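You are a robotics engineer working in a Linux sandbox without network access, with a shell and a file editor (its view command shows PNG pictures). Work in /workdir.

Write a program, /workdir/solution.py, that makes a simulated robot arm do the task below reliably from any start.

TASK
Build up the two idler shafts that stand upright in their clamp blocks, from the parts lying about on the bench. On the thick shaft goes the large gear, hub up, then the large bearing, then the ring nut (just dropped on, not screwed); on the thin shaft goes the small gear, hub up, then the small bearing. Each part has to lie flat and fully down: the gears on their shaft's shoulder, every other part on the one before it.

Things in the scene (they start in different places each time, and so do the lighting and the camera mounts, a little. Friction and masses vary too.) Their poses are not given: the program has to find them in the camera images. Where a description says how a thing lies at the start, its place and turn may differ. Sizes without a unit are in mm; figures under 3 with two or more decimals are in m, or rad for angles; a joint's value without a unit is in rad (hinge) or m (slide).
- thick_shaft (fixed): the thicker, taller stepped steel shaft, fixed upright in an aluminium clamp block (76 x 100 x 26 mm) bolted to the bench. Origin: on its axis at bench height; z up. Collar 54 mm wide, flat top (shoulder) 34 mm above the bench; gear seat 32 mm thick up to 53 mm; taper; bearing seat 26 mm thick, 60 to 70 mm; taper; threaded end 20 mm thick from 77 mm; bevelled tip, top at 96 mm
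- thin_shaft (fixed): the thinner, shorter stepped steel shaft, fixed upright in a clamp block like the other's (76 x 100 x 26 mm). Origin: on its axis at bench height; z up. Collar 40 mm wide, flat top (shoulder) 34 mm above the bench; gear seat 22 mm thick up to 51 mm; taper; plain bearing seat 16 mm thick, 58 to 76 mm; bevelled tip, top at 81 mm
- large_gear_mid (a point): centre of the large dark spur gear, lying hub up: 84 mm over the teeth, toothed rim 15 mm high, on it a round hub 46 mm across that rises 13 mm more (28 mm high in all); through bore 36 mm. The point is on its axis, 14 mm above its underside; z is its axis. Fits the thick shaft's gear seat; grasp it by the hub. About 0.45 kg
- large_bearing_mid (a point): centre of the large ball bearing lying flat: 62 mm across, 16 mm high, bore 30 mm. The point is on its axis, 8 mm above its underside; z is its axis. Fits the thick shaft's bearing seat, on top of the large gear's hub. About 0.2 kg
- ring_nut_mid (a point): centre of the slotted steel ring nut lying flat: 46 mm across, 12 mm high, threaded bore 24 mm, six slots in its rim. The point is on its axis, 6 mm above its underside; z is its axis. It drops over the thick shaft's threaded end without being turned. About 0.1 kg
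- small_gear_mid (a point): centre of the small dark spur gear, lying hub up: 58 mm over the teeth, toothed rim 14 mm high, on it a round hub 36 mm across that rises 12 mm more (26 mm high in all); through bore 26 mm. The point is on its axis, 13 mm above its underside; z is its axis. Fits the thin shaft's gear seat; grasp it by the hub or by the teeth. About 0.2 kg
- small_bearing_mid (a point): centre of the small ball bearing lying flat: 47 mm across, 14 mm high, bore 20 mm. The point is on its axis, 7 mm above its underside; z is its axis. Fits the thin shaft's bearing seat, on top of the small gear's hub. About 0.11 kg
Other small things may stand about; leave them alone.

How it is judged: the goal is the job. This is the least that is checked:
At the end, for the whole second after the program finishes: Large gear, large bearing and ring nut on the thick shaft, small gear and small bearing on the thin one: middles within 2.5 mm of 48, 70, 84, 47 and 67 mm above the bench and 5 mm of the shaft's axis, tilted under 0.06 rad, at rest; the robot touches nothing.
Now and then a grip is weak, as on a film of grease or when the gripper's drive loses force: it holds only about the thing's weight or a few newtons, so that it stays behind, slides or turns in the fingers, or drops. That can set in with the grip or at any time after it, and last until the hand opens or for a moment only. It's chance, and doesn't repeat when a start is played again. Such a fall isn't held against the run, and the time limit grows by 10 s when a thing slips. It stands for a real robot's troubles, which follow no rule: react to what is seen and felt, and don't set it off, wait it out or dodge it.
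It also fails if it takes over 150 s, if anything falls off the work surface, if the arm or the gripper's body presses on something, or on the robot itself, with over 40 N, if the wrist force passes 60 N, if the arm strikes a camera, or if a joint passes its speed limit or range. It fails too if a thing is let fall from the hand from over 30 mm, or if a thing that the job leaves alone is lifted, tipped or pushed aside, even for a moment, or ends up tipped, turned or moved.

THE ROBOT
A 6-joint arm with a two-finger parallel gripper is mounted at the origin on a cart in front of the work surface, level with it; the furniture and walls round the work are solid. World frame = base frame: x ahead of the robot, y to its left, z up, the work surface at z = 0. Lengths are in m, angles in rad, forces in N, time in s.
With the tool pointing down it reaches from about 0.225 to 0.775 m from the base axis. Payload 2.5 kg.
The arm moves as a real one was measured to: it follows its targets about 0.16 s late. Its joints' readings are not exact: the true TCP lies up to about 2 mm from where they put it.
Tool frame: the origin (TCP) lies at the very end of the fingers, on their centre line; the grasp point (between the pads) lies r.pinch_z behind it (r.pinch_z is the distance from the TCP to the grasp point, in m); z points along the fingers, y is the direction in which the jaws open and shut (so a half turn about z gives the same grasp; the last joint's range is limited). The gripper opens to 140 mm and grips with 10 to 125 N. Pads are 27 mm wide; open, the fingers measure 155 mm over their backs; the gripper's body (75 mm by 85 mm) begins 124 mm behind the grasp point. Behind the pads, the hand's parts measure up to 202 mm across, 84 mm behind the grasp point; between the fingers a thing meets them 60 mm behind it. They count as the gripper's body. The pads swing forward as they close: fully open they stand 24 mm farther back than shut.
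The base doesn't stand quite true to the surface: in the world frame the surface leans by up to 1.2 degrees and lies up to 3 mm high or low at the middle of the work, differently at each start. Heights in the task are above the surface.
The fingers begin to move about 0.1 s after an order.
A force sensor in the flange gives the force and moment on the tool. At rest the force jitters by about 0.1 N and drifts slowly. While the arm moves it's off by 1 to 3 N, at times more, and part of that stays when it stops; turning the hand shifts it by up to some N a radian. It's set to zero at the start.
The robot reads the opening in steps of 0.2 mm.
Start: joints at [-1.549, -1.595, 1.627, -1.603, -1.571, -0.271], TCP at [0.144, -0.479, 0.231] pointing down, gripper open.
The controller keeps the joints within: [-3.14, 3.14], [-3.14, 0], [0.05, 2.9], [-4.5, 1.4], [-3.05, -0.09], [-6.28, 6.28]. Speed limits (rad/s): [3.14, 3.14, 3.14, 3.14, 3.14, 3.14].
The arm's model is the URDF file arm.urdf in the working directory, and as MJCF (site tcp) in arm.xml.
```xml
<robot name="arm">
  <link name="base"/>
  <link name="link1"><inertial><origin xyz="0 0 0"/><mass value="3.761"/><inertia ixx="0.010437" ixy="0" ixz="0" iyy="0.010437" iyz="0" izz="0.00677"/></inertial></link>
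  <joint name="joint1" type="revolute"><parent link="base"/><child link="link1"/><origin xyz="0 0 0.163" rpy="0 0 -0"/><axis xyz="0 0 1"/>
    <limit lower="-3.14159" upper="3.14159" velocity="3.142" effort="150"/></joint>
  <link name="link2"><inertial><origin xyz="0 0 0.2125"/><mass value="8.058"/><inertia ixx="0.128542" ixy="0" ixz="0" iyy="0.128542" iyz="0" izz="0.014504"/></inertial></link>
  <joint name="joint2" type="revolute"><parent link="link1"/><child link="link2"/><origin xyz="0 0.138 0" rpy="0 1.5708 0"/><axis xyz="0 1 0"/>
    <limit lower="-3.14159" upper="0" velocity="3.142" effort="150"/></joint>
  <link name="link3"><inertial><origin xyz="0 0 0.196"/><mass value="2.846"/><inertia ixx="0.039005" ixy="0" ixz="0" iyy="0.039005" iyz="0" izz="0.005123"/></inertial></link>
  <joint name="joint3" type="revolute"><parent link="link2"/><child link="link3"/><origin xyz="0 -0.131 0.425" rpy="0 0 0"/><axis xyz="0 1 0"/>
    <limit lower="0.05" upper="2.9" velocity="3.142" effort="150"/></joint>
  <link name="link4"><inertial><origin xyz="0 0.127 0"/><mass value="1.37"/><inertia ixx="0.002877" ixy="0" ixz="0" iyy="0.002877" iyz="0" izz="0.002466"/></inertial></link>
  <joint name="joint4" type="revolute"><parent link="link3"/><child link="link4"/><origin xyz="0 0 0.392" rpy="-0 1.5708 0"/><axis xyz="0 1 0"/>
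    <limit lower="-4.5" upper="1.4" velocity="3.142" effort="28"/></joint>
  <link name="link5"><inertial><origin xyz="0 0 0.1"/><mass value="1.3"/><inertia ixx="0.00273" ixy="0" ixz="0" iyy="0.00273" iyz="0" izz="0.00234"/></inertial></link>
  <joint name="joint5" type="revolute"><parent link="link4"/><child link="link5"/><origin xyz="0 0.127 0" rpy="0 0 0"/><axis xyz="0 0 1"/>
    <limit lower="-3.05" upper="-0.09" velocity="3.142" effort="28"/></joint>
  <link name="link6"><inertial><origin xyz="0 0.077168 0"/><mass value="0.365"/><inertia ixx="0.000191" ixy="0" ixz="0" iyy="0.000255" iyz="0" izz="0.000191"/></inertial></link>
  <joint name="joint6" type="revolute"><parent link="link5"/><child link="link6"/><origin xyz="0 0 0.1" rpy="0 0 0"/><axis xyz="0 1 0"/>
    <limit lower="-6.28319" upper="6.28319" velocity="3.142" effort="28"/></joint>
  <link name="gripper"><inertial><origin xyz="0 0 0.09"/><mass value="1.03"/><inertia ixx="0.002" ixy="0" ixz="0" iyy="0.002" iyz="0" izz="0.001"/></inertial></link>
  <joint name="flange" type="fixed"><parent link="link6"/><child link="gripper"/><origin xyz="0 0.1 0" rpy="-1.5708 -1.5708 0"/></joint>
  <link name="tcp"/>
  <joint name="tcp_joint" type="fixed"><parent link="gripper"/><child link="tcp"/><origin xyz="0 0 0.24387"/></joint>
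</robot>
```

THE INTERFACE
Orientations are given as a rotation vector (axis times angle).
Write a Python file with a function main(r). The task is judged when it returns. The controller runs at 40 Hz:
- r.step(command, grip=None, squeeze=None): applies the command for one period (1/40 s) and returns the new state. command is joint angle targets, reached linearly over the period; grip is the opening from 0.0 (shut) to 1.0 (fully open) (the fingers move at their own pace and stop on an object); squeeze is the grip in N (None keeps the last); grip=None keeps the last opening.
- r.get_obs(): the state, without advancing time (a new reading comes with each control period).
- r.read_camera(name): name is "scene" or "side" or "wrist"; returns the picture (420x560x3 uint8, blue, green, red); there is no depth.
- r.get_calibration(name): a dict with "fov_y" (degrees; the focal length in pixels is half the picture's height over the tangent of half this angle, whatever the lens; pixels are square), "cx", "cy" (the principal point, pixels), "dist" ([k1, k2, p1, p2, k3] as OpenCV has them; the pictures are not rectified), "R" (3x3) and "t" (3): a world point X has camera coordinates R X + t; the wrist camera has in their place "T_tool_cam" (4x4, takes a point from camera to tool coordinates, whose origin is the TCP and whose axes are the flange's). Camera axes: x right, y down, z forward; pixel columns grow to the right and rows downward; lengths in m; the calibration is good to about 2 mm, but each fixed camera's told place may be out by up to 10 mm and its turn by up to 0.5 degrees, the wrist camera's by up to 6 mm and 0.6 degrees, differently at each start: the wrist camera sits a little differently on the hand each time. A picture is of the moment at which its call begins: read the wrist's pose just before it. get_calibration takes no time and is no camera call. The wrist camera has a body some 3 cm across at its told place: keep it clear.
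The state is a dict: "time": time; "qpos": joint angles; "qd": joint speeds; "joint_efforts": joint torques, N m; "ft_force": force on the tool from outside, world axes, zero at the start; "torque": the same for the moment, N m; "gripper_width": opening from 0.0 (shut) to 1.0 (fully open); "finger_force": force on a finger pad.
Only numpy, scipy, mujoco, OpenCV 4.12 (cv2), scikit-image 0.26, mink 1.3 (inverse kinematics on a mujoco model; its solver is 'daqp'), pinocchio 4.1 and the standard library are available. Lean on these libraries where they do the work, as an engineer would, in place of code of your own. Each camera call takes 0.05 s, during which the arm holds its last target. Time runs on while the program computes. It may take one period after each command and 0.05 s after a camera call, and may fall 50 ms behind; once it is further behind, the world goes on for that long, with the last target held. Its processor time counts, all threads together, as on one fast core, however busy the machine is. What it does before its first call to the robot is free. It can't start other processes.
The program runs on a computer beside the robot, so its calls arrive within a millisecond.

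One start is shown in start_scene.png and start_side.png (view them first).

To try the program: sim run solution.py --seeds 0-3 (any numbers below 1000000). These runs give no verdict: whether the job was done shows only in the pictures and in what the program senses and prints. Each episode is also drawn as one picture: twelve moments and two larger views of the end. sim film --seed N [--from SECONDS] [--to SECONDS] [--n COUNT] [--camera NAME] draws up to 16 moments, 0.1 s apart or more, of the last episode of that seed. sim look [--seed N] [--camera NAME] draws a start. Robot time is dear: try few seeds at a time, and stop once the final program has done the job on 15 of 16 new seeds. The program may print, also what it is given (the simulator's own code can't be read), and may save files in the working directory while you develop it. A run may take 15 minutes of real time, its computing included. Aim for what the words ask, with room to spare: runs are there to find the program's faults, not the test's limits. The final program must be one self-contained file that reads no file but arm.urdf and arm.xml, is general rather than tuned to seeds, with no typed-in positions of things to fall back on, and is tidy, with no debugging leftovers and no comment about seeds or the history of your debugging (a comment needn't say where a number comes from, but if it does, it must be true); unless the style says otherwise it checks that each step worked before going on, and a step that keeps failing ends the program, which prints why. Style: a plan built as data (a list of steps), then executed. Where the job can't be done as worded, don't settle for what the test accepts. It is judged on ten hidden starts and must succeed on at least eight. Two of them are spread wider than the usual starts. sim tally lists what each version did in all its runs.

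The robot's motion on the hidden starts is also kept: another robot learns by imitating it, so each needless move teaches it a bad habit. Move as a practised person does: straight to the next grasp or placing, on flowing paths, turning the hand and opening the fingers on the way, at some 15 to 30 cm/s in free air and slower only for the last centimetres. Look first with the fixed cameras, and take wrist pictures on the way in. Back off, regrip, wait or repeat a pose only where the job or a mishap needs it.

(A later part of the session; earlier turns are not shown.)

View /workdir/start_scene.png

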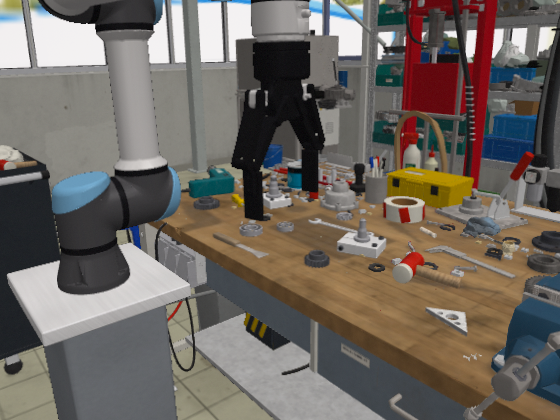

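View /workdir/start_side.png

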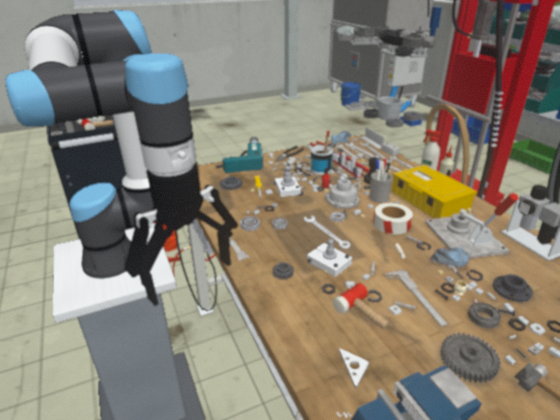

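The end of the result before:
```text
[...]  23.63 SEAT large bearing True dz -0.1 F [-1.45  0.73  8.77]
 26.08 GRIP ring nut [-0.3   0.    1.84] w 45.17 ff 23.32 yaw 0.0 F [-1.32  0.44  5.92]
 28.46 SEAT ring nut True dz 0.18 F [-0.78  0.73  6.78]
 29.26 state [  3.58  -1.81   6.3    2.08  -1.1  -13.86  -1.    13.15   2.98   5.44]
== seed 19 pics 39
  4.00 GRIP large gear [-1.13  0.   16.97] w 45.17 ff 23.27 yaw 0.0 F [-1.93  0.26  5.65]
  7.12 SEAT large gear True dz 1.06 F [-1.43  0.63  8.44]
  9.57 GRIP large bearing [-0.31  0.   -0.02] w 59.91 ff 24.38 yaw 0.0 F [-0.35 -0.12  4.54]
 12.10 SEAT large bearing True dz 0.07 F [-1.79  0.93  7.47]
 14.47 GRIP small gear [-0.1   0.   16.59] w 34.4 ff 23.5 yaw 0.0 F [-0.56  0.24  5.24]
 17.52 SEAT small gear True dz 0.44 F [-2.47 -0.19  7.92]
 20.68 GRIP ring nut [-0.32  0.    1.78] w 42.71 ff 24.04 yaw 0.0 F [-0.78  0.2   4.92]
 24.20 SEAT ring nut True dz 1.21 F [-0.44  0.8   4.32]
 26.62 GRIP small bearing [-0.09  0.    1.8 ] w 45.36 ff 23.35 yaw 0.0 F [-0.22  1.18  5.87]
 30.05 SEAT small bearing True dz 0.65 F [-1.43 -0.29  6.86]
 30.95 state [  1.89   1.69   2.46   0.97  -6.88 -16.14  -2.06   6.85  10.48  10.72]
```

```bash
cd /workdir && cat dev/p1_vision.py dev/p2_scene.py dev/p3_arm.py dev/p4_job.py | diff - solution.py && wc -l dev/p*.py && sed -n 1,520p solution.py
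```

```bash
cd /workdir && sed -n 520,1060p solution.py
```

```bash
cd /workdir && sed -n 1060,1620p solution.py
```

```text
  485 dev/p1_vision.py
  410 dev/p2_scene.py
  164 dev/p3_arm.py
  533 dev/p4_job.py
   10 dev/pics.py
 1602 total
"""Builds up two idler shafts from the gears, bearings and ring nut lying on the bench.

The fixed cameras give a first guess of where things lie. Wrist pictures, taken on the way,
are matched with drawings of the things and merged by a Kalman filter, which also learns the
bench's lean and the wrist camera's mount. The job is a list of steps; each is checked by
grip, touch or sight, and a part that slips is looked for and fetched again.
"""
import copy
import itertools
import os
from collections import deque, namedtuple
from dataclasses import dataclass, replace

import cv2
import mink
import mujoco
import numpy as np
from scipy.optimize import linear_sum_assignment

cv2.setNumThreads(1)

MM = 1e-3
UP = np.array([0.0, 0.0, 1.0])
ROWS, COLUMNS = 420, 560
REACH = (0.24, 0.77)         # from the base axis
BLUR = {"side": 1.2, "scene": 0.7, "wrist": 1.0}    # of each camera's pictures, in pixels
FIXED_CAMERAS = ("side", "scene")
SURE = 0.68                  # a match with this score is believed
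SURE_OF_SHAFT, SURE_ON_SEAT, SURE_ON_EDGE = 0.85, 0.72, 0.93
LIKELY = 0.6                 # enough where touch or grip says the same
OUT_OF_SIGHT = -9.0          # the score of a match that can't be tried
CELL = 3 * MM                # of the grid over the part of the bench that is searched
GRID = np.stack(np.meshgrid(np.arange(0.27, 0.8, CELL), np.arange(-0.6, 0.52, CELL), indexing="ij"), -1)


# ------------------------------------------------------------------ the things

@dataclass(frozen=True, eq=False)
class Shaft:
    name: str
    top: float
    layers: tuple


@dataclass(frozen=True, eq=False)
class Part:
    name: str
    shaft: Shaft
    seat: float      # height of its underside when it is in place
    height: float
    radius: float
    bore: float
    grip: float      # width where it is held
    ledge: float     # height, above its underside, of what lies under the fingertips
    layers: tuple


# A drawing is a tuple of layers, the uppermost first. A layer is a piece of a cone:
# (lower z, upper z, lower radius, upper radius, shade), in mm; the bench's shade is 1.
STEEL, STEEL_SIDE, DARK, DARK_SIDE, BLACK, ALUMINIUM = 1.6, 0.95, 0.78, 0.42, 0.35, 2.05
TEETH = None                  # half tooth, half gap


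def face(z, radius, shade):
    return (z, z, radius, radius, shade)


def wall(low, high, radius, shade):
    return (low, high, radius, radius, shade)


def gear_layers(bore, hub, root, tip, rim, height):
    return (face(height, bore, DARK_SIDE), face(height, hub - 0.5, DARK),
            wall(rim, height, hub, DARK_SIDE), face(rim, root, DARK),
            wall(0, rim, root + 1.2, DARK_SIDE), wall(0, rim, tip - 0.4, TEETH))


def bearing_layers(bore, inner, outer, radius, height):
    return (face(height, bore + 0.6, STEEL_SIDE), face(height, inner, STEEL),
            face(height, outer, DARK), face(height, radius - 0.6, STEEL),
            wall(0, height, radius, STEEL_SIDE))


THICK = Shaft("thick shaft", 96 * MM, (
    face(96, 2, 0.9), face(96, 4.5, STEEL), (90, 96, 10, 4.5, 1.25), wall(77, 90, 10, 0.8),
    (70, 77, 13, 10, 1.1), wall(60, 70, 13, STEEL_SIDE), (53, 60, 16, 13, 1.1),
    wall(34, 53, 16, STEEL_SIDE), face(34, 26.5, STEEL), wall(26, 34, 27, STEEL_SIDE)))
THIN = Shaft("thin shaft", 81 * MM, (
    face(81, 1.6, 0.9), face(81, 3.5, STEEL), (76, 81, 8, 3.5, 1.25), wall(58, 76, 8, STEEL_SIDE),
    (51, 58, 11, 8, 1.1), wall(34, 51, 11, STEEL_SIDE), face(34, 19.5, STEEL),
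    wall(26, 34, 20, STEEL_SIDE)))
BLOCK = (49.7, 37.7, 26)      # half length, half width and height of a clamp block's top, mm
BOLT = (40, 26, 6.2)          # place and radius of its two bolts, mm
BLOCK_POINTS = np.array(list(itertools.product(np.linspace(-50, 50, 11), np.linspace(-38, 38, 9), [26]))) * MM

LARGE_GEAR = Part("large gear", THICK, 34 * MM, 28 * MM, 42 * MM, 18 * MM, 46 * MM, 15 * MM,
                  gear_layers(18, 23, 36.8, 42, 15, 28))
LARGE_BEARING = Part("large bearing", THICK, 62 * MM, 16 * MM, 31 * MM, 15 * MM, 62 * MM, 0.0,
                     bearing_layers(15, 19.2, 26.8, 31, 16))
RING_NUT = Part("ring nut", THICK, 78 * MM, 12 * MM, 23 * MM, 12 * MM, 46 * MM, 0.0,
                (face(12, 12, STEEL_SIDE), face(12, 13.3, 1.2), face(12, 19.3, STEEL),
                 face(12, 22.5, 1.2), wall(0, 12, 22.5, 1.1)))
SMALL_GEAR = Part("small gear", THIN, 34 * MM, 26 * MM, 29 * MM, 13 * MM, 36 * MM, 14 * MM,
                  gear_layers(13, 18, 23.8, 29, 14, 26))
SMALL_BEARING = Part("small bearing", THIN, 60 * MM, 14 * MM, 23.5 * MM, 10 * MM, 47 * MM, 0.0,
                     bearing_layers(10, 13.6, 19.8, 23.5, 14))
STACKS = {THICK: (LARGE_GEAR, LARGE_BEARING, RING_NUT), THIN: (SMALL_GEAR, SMALL_BEARING)}
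PARTS = STACKS[THICK] + STACKS[THIN]
THINGS = (THICK, THIN) + PARTS


class Failure(Exception):
    """The job can't go on; the message says why."""


# ------------------------------------------------------------------ geometry

def pose(position, rotation=np.eye(3)):
    T = np.eye(4)
    T[:3, :3], T[:3, 3] = rotation, position
    return T


def turn(vector):
    return cv2.Rodrigues(np.asarray(vector, float))[0]


def apply(T, points):
    return np.asarray(points) @ T[:3, :3].T + T[:3, 3]


def upright(axis, yaw=0.0):
    """The rotation that turns by yaw about z and then leans z onto axis."""
    side = np.array([-axis[1], axis[0], 0.0])
    sine = np.linalg.norm(side)
    return turn(side * np.arctan2(sine, axis[2]) / max(sine, 1e-9)) @ turn(UP * yaw)


def angle_between(a, b):
    return np.arccos(np.clip(a @ b, -1, 1))


def cylinder(radius, height):
    return np.array([(radius * np.cos(a), radius * np.sin(a), z) for a in np.arange(16) * np.pi / 8 for z in (0, height)])


def nearest_on_segment(point, a, b):
    return a + (b - a) * np.clip((point - a) @ (b - a) / max((b - a) @ (b - a), 1e-12), 0, 1)


def within_reach(xy):
    distance = np.linalg.norm(xy)
    return xy * np.clip(distance, REACH[0] + 0.05, REACH[1] - 0.07) / distance


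JAW_SPAN = 140 * MM
PAD_HALF_WIDTH = 13.5 * MM
PAD_THICKNESS = 7.5 * MM


def pad_retreat(opening):
    """How far behind the TCP the fingertips stand: they swing on links about 100 mm long."""
    return np.sqrt(0.1 ** 2 - 0.005 ** 2) - np.sqrt(0.1 ** 2 - (opening / 2 - 0.005) ** 2)


# ------------------------------------------------------------------ pictures

class Lens:
    def __init__(self, calibration, blur):
        self.focal = ROWS / 2 / np.tan(np.radians(calibration["fov_y"]) / 2)
        self.centre = np.array([calibration["cx"], calibration["cy"]])
        self.k1 = calibration["dist"][0]
        self.blur = blur
        matrix = np.array([[self.focal, 0, self.centre[0]], [0, self.focal, self.centre[1]], [0, 0, 1]])
        pixels = np.indices((COLUMNS, ROWS), np.float32).T.reshape(-1, 1, 2)
        flat = cv2.undistortPoints(pixels, matrix, np.asarray(calibration["dist"], float))
        self.rays = np.dstack([flat.reshape(ROWS, COLUMNS, 2), np.ones((ROWS, COLUMNS), np.float32)])

    def project(self, points):
        flat = points[..., :2] / np.maximum(points[..., 2:], 1e-3)
        square = np.minimum(flat[..., :1] ** 2 + flat[..., 1:] ** 2, 4)
        return flat * (1 + self.k1 * square) * self.focal + self.centre


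WOOD = np.array([1.0, 0.62], np.float32)    # the bench's brightness and redness, as scaled here


class Picture:
    """A picture, kept as brightness and redness, both relative to the bench's wood."""

    def __init__(self, image, lens, camera):
        self.lens, self.camera = lens, camera
        self.usable = np.ones((ROWS, COLUMNS), np.uint8)
        self.backdrop = []       # known things that may show behind a part: (thing, pose)
        blue, green, red = image[::5, ::5].reshape(-1, 3).T.astype(float)
        wood = (red > 1.08 * green) & (green > 1.12 * blue) & (red < 1.6 * green) & (green < 2.2 * blue)
        bright = (blue + green + red) / 3
        level = np.percentile(bright[wood], 65) if wood.sum() > 200 else 110.0
        mix = np.array([[1 / 3, 1 / 3, 1 / 3], [-1, 0, 1]]) / level
        self.values = cv2.transform(image.astype(np.float32), mix)

    def copy(self):
        twin = copy.copy(self)
        twin.usable = self.usable.copy()
        return twin

    def pixels(self, points):
        return self.lens.project((np.asarray(points) - self.camera[:3, 3]) @ self.camera[:3, :3])

    def hide(self, points):
        """Leaves out whatever lies behind the convex hull of some points."""
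        hull = cv2.convexHull(np.clip(self.pixels(points), -5000, 5000).astype(np.int32))
        cv2.fillConvexPoly(self.usable, hull, 0)

    def hide_cylinder(self, T, radius, height):
        self.hide(apply(T, cylinder(radius, height)))

    def top_view(self, points):
        """The values at a grid of world points, and which of them are in sight."""
        where = self.pixels(points).astype(np.float32)
        seen = cv2.remap(self.usable, where, None, cv2.INTER_NEAREST)
        return cv2.remap(self.values, where, None, cv2.INTER_LINEAR), seen > 0


class WristPicture(Picture):
    """read is the tool's pose by the joints' readings, and drift its change per second."""

    def __init__(self, image, lens, read, drift, opening, bench):
        self.read, self.drift = read, drift
        self.tool = bench.tool_in(self)
        super().__init__(image, lens, self.tool @ bench.mount())
        self.hide_hand(opening)

    def hide_hand(self, opening):
        tip, inner = -pad_retreat(opening), opening / 2
        pad = [(x, inner + y, tip + z) for x in (-0.015, 0.015)
               for y, z in ((-0.001, 0.001), (0.009, 0.001), (-0.001, -0.07), (0.017, -0.07))]
        knuckle = [(x, inner + y, tip + z) for x in (-0.1, 0.016) for y, z in ((-0.002, -0.066), (0.024, -0.066))]
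        link = [(x, inner + 0.04, tip - 0.07) for x in (-0.1, 0.009)]
        pivot = [(x, y, -0.165) for x in (-0.1, 0.017) for y in (0.012, 0.056)]
        for side, solid in itertools.product((1, -1), (pad, knuckle + link + pivot)):
            self.hide(apply(self.tool, np.array(solid) * (1, side, 1)))
        self.usable[350:] = 0


# ------------------------------------------------------------------ matching drawings to pictures

Match = namedtuple("Match", "pose score")


def box_distance(x, y, half_x, half_y):
    return np.maximum(np.abs(x) - half_x, np.abs(y) - half_y)


def outline_distances(thing, T, camera, rays):
    """For each layer and ray, how far (mm) the ray passes outside that layer and those above."""
    eye = ((camera[:3, 3] - T[:3, 3]) @ T[:3, :3] / MM).astype(np.float32)
    d = (T[:3, :3].T @ camera[:3, :3]).astype(np.float32) @ rays
    sx, sy = d[:2] / np.copysign(np.maximum(np.abs(d[2]), 2e-3), d[2])
    x, y = eye[0] - eye[2] * sx, eye[1] - eye[2] * sy
    rows = [layer[:4] for layer in thing.layers]
    if isinstance(thing, Part):
        rows.insert(0, (0, 0, thing.bore / MM, thing.bore / MM))
    low, high, r_low, r_high = np.array(rows, np.float32).T[..., None]
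    taper = (r_high - r_low) / np.maximum(high - low, 1e-3)
    slope2 = sx * sx + sy * sy + 1e-9
    miss = np.abs(x * sy - y * sx) / slope2
    z = -(x * sx + y * sy) / slope2 + taper * miss / np.sqrt(np.maximum(slope2 - taper ** 2, 1e-8))
    z = np.minimum(np.maximum(z, low), high)
    px, py = x + z * sx, y + z * sy
    square = px * px + py * py + 1e-6
    foreshortening = np.sqrt(1 + (px * sx + py * sy) ** 2 / square)
    out = (np.sqrt(square) - r_low - taper * (z - low)) / foreshortening
    if isinstance(thing, Part):
        out[0] = np.maximum(out[0], out[1])      # where the ray goes right through the bore
    else:
        half_x, half_y, top = BLOCK
        px, py = x + top * sx, y + top * sy
        bolts = np.hypot(px - BOLT[0], np.abs(py) - BOLT[1]) - BOLT[2]
        slit = box_distance(px + half_x / 2, py, half_x / 2, 1.3)
        levels = np.linspace(0, top, 8, dtype=np.float32)[:, None]
        slices = np.maximum((np.abs(x + levels * sx) - half_x) / np.sqrt(1 + sx * sx),
                            (np.abs(y + levels * sy) - half_y) / np.sqrt(1 + sy * sy))
        out = np.vstack([out, np.minimum(bolts, slit), slices[-1], slices.min(0)])
    return np.minimum.accumulate(out)


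def colours_of(thing):
    """Each layer's brightness and redness, and how much of the background shows through it."""
    shades = [layer[4] for layer in thing.layers]
    if isinstance(thing, Part):
        rows = [(0, 0, 1)] + [(0.2, -0.03, 0.55) if shade is TEETH else (shade, -0.06, 0) for shade in shades]
    else:
        rows = [(shade, -0.05, 0) for shade in shades + [BLACK, ALUMINIUM, 1.1]]
    rows = np.array(rows, np.float32)
    return rows[:, :2], rows[:, 2]


def layer_shares(thing, T, camera, rays, softness):
    """The share that each layer, and last the background, has in each ray."""
    covered = 0.5 - 0.5 * np.tanh(outline_distances(thing, T, camera, rays) / np.float32(softness))
    return np.vstack([covered[:1], covered[1:] - covered[:-1], 1 - covered[-1]])


def render(things, camera, rays, softness):
    """The usual colours along some rays, for (thing, pose) pairs listed from the bottom up."""
    drawn = np.tile(WOOD, (rays.shape[1], 1))
    for thing, T in things:
        shares = layer_shares(thing, T, camera, rays, softness)
        colours, clear = colours_of(thing)
        drawn = shares[:-1].T @ colours + (clear @ shares[:-1] + shares[-1])[:, None] * drawn
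    return drawn


def centre_of(thing):
    """The point of a thing that a match fixes best, in its own frame."""
    return UP * (0.8 * thing.height if isinstance(thing, Part) else 0.032)


def hull_of(thing):
    if isinstance(thing, Part):
        return cylinder(thing.radius, thing.height)
    x, y, z = np.array(BLOCK) * MM
    return np.vstack([list(itertools.product((-x, x), (-y, y), (0, z))), cylinder(0.01, thing.top)])


class Patch:
    """The pixels on and around a thing's expected place."""

    SECTORS = 10

    def __init__(self, picture, thing, T, count, smoothing=0.0):
        self.thing, self.camera = thing, picture.camera
        lens = picture.lens
        centre = apply(T, centre_of(thing))
        self.pixel_size = np.linalg.norm(centre - self.camera[:3, 3]) / lens.focal / MM
        self.softness = 1.2 * np.hypot(lens.blur, smoothing) * self.pixel_size
        margin = 4.5 + 1.5 * smoothing
        corners = picture.pixels(apply(T, hull_of(thing)))
        (u0, v0), (u1, v1) = np.clip([corners.min(0) - margin, corners.max(0) + margin], 0, (COLUMNS, ROWS)).astype(int)
        self.share = 0.0
        if min(u1 - u0, v1 - v0) < 6:
            return
        stride = max(1, round(np.sqrt(0.6 * (u1 - u0) * (v1 - v0) / count)))
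        values = picture.values[v0:v1, u0:u1]
        if smoothing:
            values = cv2.GaussianBlur(values, (0, 0), smoothing)
        window = np.s_[v0:v1:stride, u0:u1:stride]
        rays = np.ascontiguousarray(lens.rays[window].reshape(-1, 3).T)
        near = outline_distances(thing, T, self.camera, rays)[-1] < margin * self.pixel_size
        keep = near & (picture.usable[window].ravel() > 0)
        if keep.sum() < 40:
            return
        in_frame = (u1 - u0) * (v1 - v0) / np.prod(np.ptp(corners, axis=0) + 2 * margin)
        self.share = in_frame * keep.sum() / near.sum()
        self.rays, self.values = rays[:, keep], values[::stride, ::stride].reshape(-1, 2)[keep]
        middle = (centre - self.camera[:3, 3]) @ self.camera[:3, :3]
        bearing = np.arctan2(self.rays[1] - middle[1] / middle[2], self.rays[0] - middle[0] / middle[2])
        apart = (bearing * self.SECTORS / (2 * np.pi) - np.arange(self.SECTORS)[:, None]) % self.SECTORS
        self.sectors = np.maximum(1 - np.minimum(apart, self.SECTORS - apart), 0).astype(np.float32)
        self.colours, self.clear = colours_of(thing)
        behind = [(other, place) for other, place in picture.backdrop
                  if isinstance(thing, Part) and np.linalg.norm(place[:2, 3] - T[:2, 3]) < 0.16]
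        self.backdrop = render(behind, self.camera, self.rays, self.softness)

    def draw(self, T):
        """The usual look at the pose T, and the share of each layer and background sector in it."""
        shares = layer_shares(self.thing, T, self.camera, self.rays, self.softness)
        layers, outside = shares[:-1], shares[-1]
        drawn = layers.T @ self.colours + (self.clear @ layers + outside)[:, None] * self.backdrop
        return drawn, np.vstack([layers, outside * self.sectors])

    def improve(self, T, freedoms):
        """One Gauss-Newton step on the pose; freedoms are rows (shift, turn) in the thing's frame.

        The light is unknown, so every layer and sector gets a tint, fitted along with the pose.
        """
        drawn, shares = self.draw(T)
        weights = np.ones(len(drawn), np.float32)
        for _ in range(2):
            weighted = shares * weights
            fit = np.linalg.inv(weighted @ shares.T + 0.5 * np.eye(len(shares))).astype(np.float32) @ weighted
            tints = fit @ (self.values - drawn)
            painted = drawn + shares.T @ tints
            error = self.values - painted
            weights = 1 / (1 + (error ** 2).sum(1) / np.float32(0.2 ** 2))
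        centre = pose(centre_of(self.thing))

        def moved(change):
            return T @ centre @ pose(change[:3], turn(change[3:])) @ np.linalg.inv(centre)

        nudges = freedoms * np.repeat([1, 1 / 0.03], 3) * 0.2 * self.softness * MM
        slopes = np.array([look + parts.T @ tints - painted for look, parts in map(self.draw, map(moved, nudges))])
        slopes -= shares.T @ (fit @ slopes)
        J, W = slopes.reshape(len(nudges), -1), np.repeat(weights, 2)
        step = np.linalg.solve((J * W) @ J.T + 1e-4 * np.eye(len(J)), (J * W) @ error.ravel())
        step *= min(1.15, 40 / max(np.abs(step).max(), 1e-9))
        return moved(step @ nudges)

    def likeness(self, T):
        """How well the drawing explains the pixels: 1 at best, 0 if the backdrop alone does better."""
        drawn, shares = self.draw(T)
        solid = (1 - self.clear) @ shares[:-self.SECTORS]
        weights = 0.35 + 0.65 * solid

        def agreement(look):
            look, seen = (a - weights @ a / weights.sum() for a in (look, self.values))
            return weights @ (look * seen).sum(1) / np.sqrt((weights @ look ** 2).sum() * (weights @ seen ** 2).sum() + 1e-9)

        if agreement(self.backdrop) > agreement(drawn):
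            return 0.0
        bright, red = np.abs(solid @ (self.values - drawn)) / (solid @ drawn[:, 0] + 1e-9, solid.sum() + 1e-9)
        return agreement(drawn) - 0.5 * max(bright - 0.2, 0) - max(red - 0.15, 0)


SLIDE, RISE, TILT, SPIN = np.eye(6)[:2], np.eye(6)[2:3], np.eye(6)[3:5], np.eye(6)[5:]
ON_EDGE = np.eye(6)[[0, 2, 4]]      # how a ring that stands on its edge, y up, can be shifted and turned
LEANS = [np.array([0.45 * np.cos(a), 0.45 * np.sin(a), 0.893]) for a in np.arange(5) * 2 * np.pi / 5]


def match(picture, thing, T, freedoms=(SLIDE, RISE), rough=False, least_share=0.5):
    """Moves a thing's drawing from the pose T until it fits the picture."""
    spin = [SPIN] if isinstance(thing, Shaft) else []
    stages = [(1.5, 400, [SLIDE], 2)] if rough else []
    for smoothing, count, free, steps in stages + [(0.0, 1500, freedoms, 3)]:
        patch = Patch(picture, thing, T, count, smoothing)
        if patch.share < least_share:
            return Match(T, OUT_OF_SIGHT)
        for _ in range(steps):
            T = patch.improve(T, np.vstack([*free, *spin]))
    return Match(T, patch.likeness(T))


def best_yaw(picture, shaft, T):
    """Turns a shaft's block, in coarse steps, to where it fits the picture best."""
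    turns = [T @ pose(np.zeros(3), turn(UP * yaw)) for yaw in np.arange(12) * np.pi / 6]
    patch = Patch(picture, shaft, T, 500, 1.0)
    return max(turns, key=patch.likeness) if patch.share else T


class Finder:
    """Proposes places for things by sliding their drawings over a top view of the bench."""

    REACHABLE = np.linalg.norm(GRID, axis=-1) < REACH[1] + 0.03

    def __init__(self, picture, bench, lift=0.0, area=True):
        self.picture, self.bench, self.lift, self.area = picture, bench, lift, self.REACHABLE & area
        self.views = {}

    def on_plane(self, xy, height):
        return np.dstack([xy, self.bench.height(xy) + self.lift + height]).astype(np.float32)

    def template(self, thing, xy, height, stance):
        """The top view of a thing that lies at xy; a block is averaged over its turns."""
        is_part = isinstance(thing, Part)
        n = int((thing.radius + 0.012 if is_part else 0.066) / CELL)
        offsets = np.stack(np.mgrid[-n:n + 1, -n:n + 1], -1) * CELL
        camera = self.picture.camera
        rays = (self.on_plane(xy + offsets, height).reshape(-1, 3) - camera[:3, 3]) @ camera[:3, :3]
        drawn = [render([(thing, self.bench.pose(xy, self.lift, yaw) @ stance)], camera, rays.T.astype(np.float32), 2.8)
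                 for yaw in ([0.0] if is_part else np.arange(4) * np.pi / 4)]
        return np.mean(drawn, axis=0).reshape(2 * n + 1, 2 * n + 1, 2), n

    def propose(self, thing, count, stance=np.eye(4)):
        """Up to count poses; stance is the thing's pose relative to its place on the bench."""
        height = (0.012 if isinstance(thing, Part) else 0.026) + stance[2, 3]
        if height not in self.views:
            values, seen = self.picture.top_view(self.on_plane(GRID, height))
            values[~seen] = WOOD
            self.views[height] = values, seen & self.area
        values, seen = self.views[height]
        if not seen.any():
            return []
        drawn, n = self.template(thing, GRID[seen].mean(0), height, stance)
        padded = cv2.copyMakeBorder(values, n, n, n, n, cv2.BORDER_CONSTANT, value=WOOD.tolist())
        contrast = ((drawn - WOOD) ** 2).sum(-1)
        body = (contrast > 0.25).astype(np.uint8) if self.lift else None     # off the bench, no wood is around
        misfit = cv2.matchTemplate(padded, drawn, cv2.TM_SQDIFF, mask=body) / contrast.sum()
        misfit[~seen] = 9
        places = []
        while len(places) < count and misfit.min() < 0.85:
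            cell = np.unravel_index(misfit.argmin(), misfit.shape)
            places.append(self.bench.pose(GRID[cell], self.lift) @ stance)
            cv2.circle(misfit, cell[::-1], n, 9, -1)
        return places


def find_fingertip(picture, side):
    """The inner front corner of a fully open pad: its place on the tool and in the picture."""
    corner = np.array([PAD_HALF_WIDTH, side * 0.0696, -0.025])
    grey = np.ascontiguousarray(picture.values[..., 0])

    def pixels(offsets):
        return picture.pixels(apply(picture.tool, corner + np.array(offsets) * (1, side, 1)))

    outline = pixels(list(itertools.product((0, -2 * PAD_HALF_WIDTH), (0, PAD_THICKNESS), (0, -0.06))))
    drawn = np.ones_like(grey)
    cv2.fillConvexPoly(drawn, cv2.convexHull(np.round(outline).astype(np.int32)), 0)
    u, v = np.round(outline[0]).astype(int)
    fit = cv2.matchTemplate(np.minimum(grey[v - 28:v + 64, u - 32:u + 33], 0.7),
                            drawn[v - 8:v + 44, u - 12:u + 13], cv2.TM_CCOEFF_NORMED)
    _, quality, _, place = cv2.minMaxLoc(fit)
    if quality < 0.7:
        raise Failure("the wrist camera doesn't show the fingertips")
    shift = np.array(place, float) - 20
    across = np.arange(-4, 4.1, 0.5)
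    inner = pixels([(x, 0, 0) for x in np.linspace(-3, -22, 15) * MM])
    front = pixels([(0, y, 0) for y in np.linspace(1.5, 5.5, 7) * MM])
    for edge, outward in ((inner, np.array([-side, 0])), (front, np.array([0, -1]))) * 2:
        where = ((edge + shift)[:, None] + across[:, None] * outward).astype(np.float32)
        rise = np.maximum(np.diff(cv2.remap(grey, where, None, cv2.INTER_LINEAR)), 0) ** 2
        shift += outward * np.median(rise @ (across[1:] - 0.25) / (rise.sum(1) + 1e-9))
    return corner, outline[0] + shift


# ------------------------------------------------------------------ what is known of the scene

class Bench:
    """Kalman filter over the wrist camera's mount, the bench's plane and the things' places.
```

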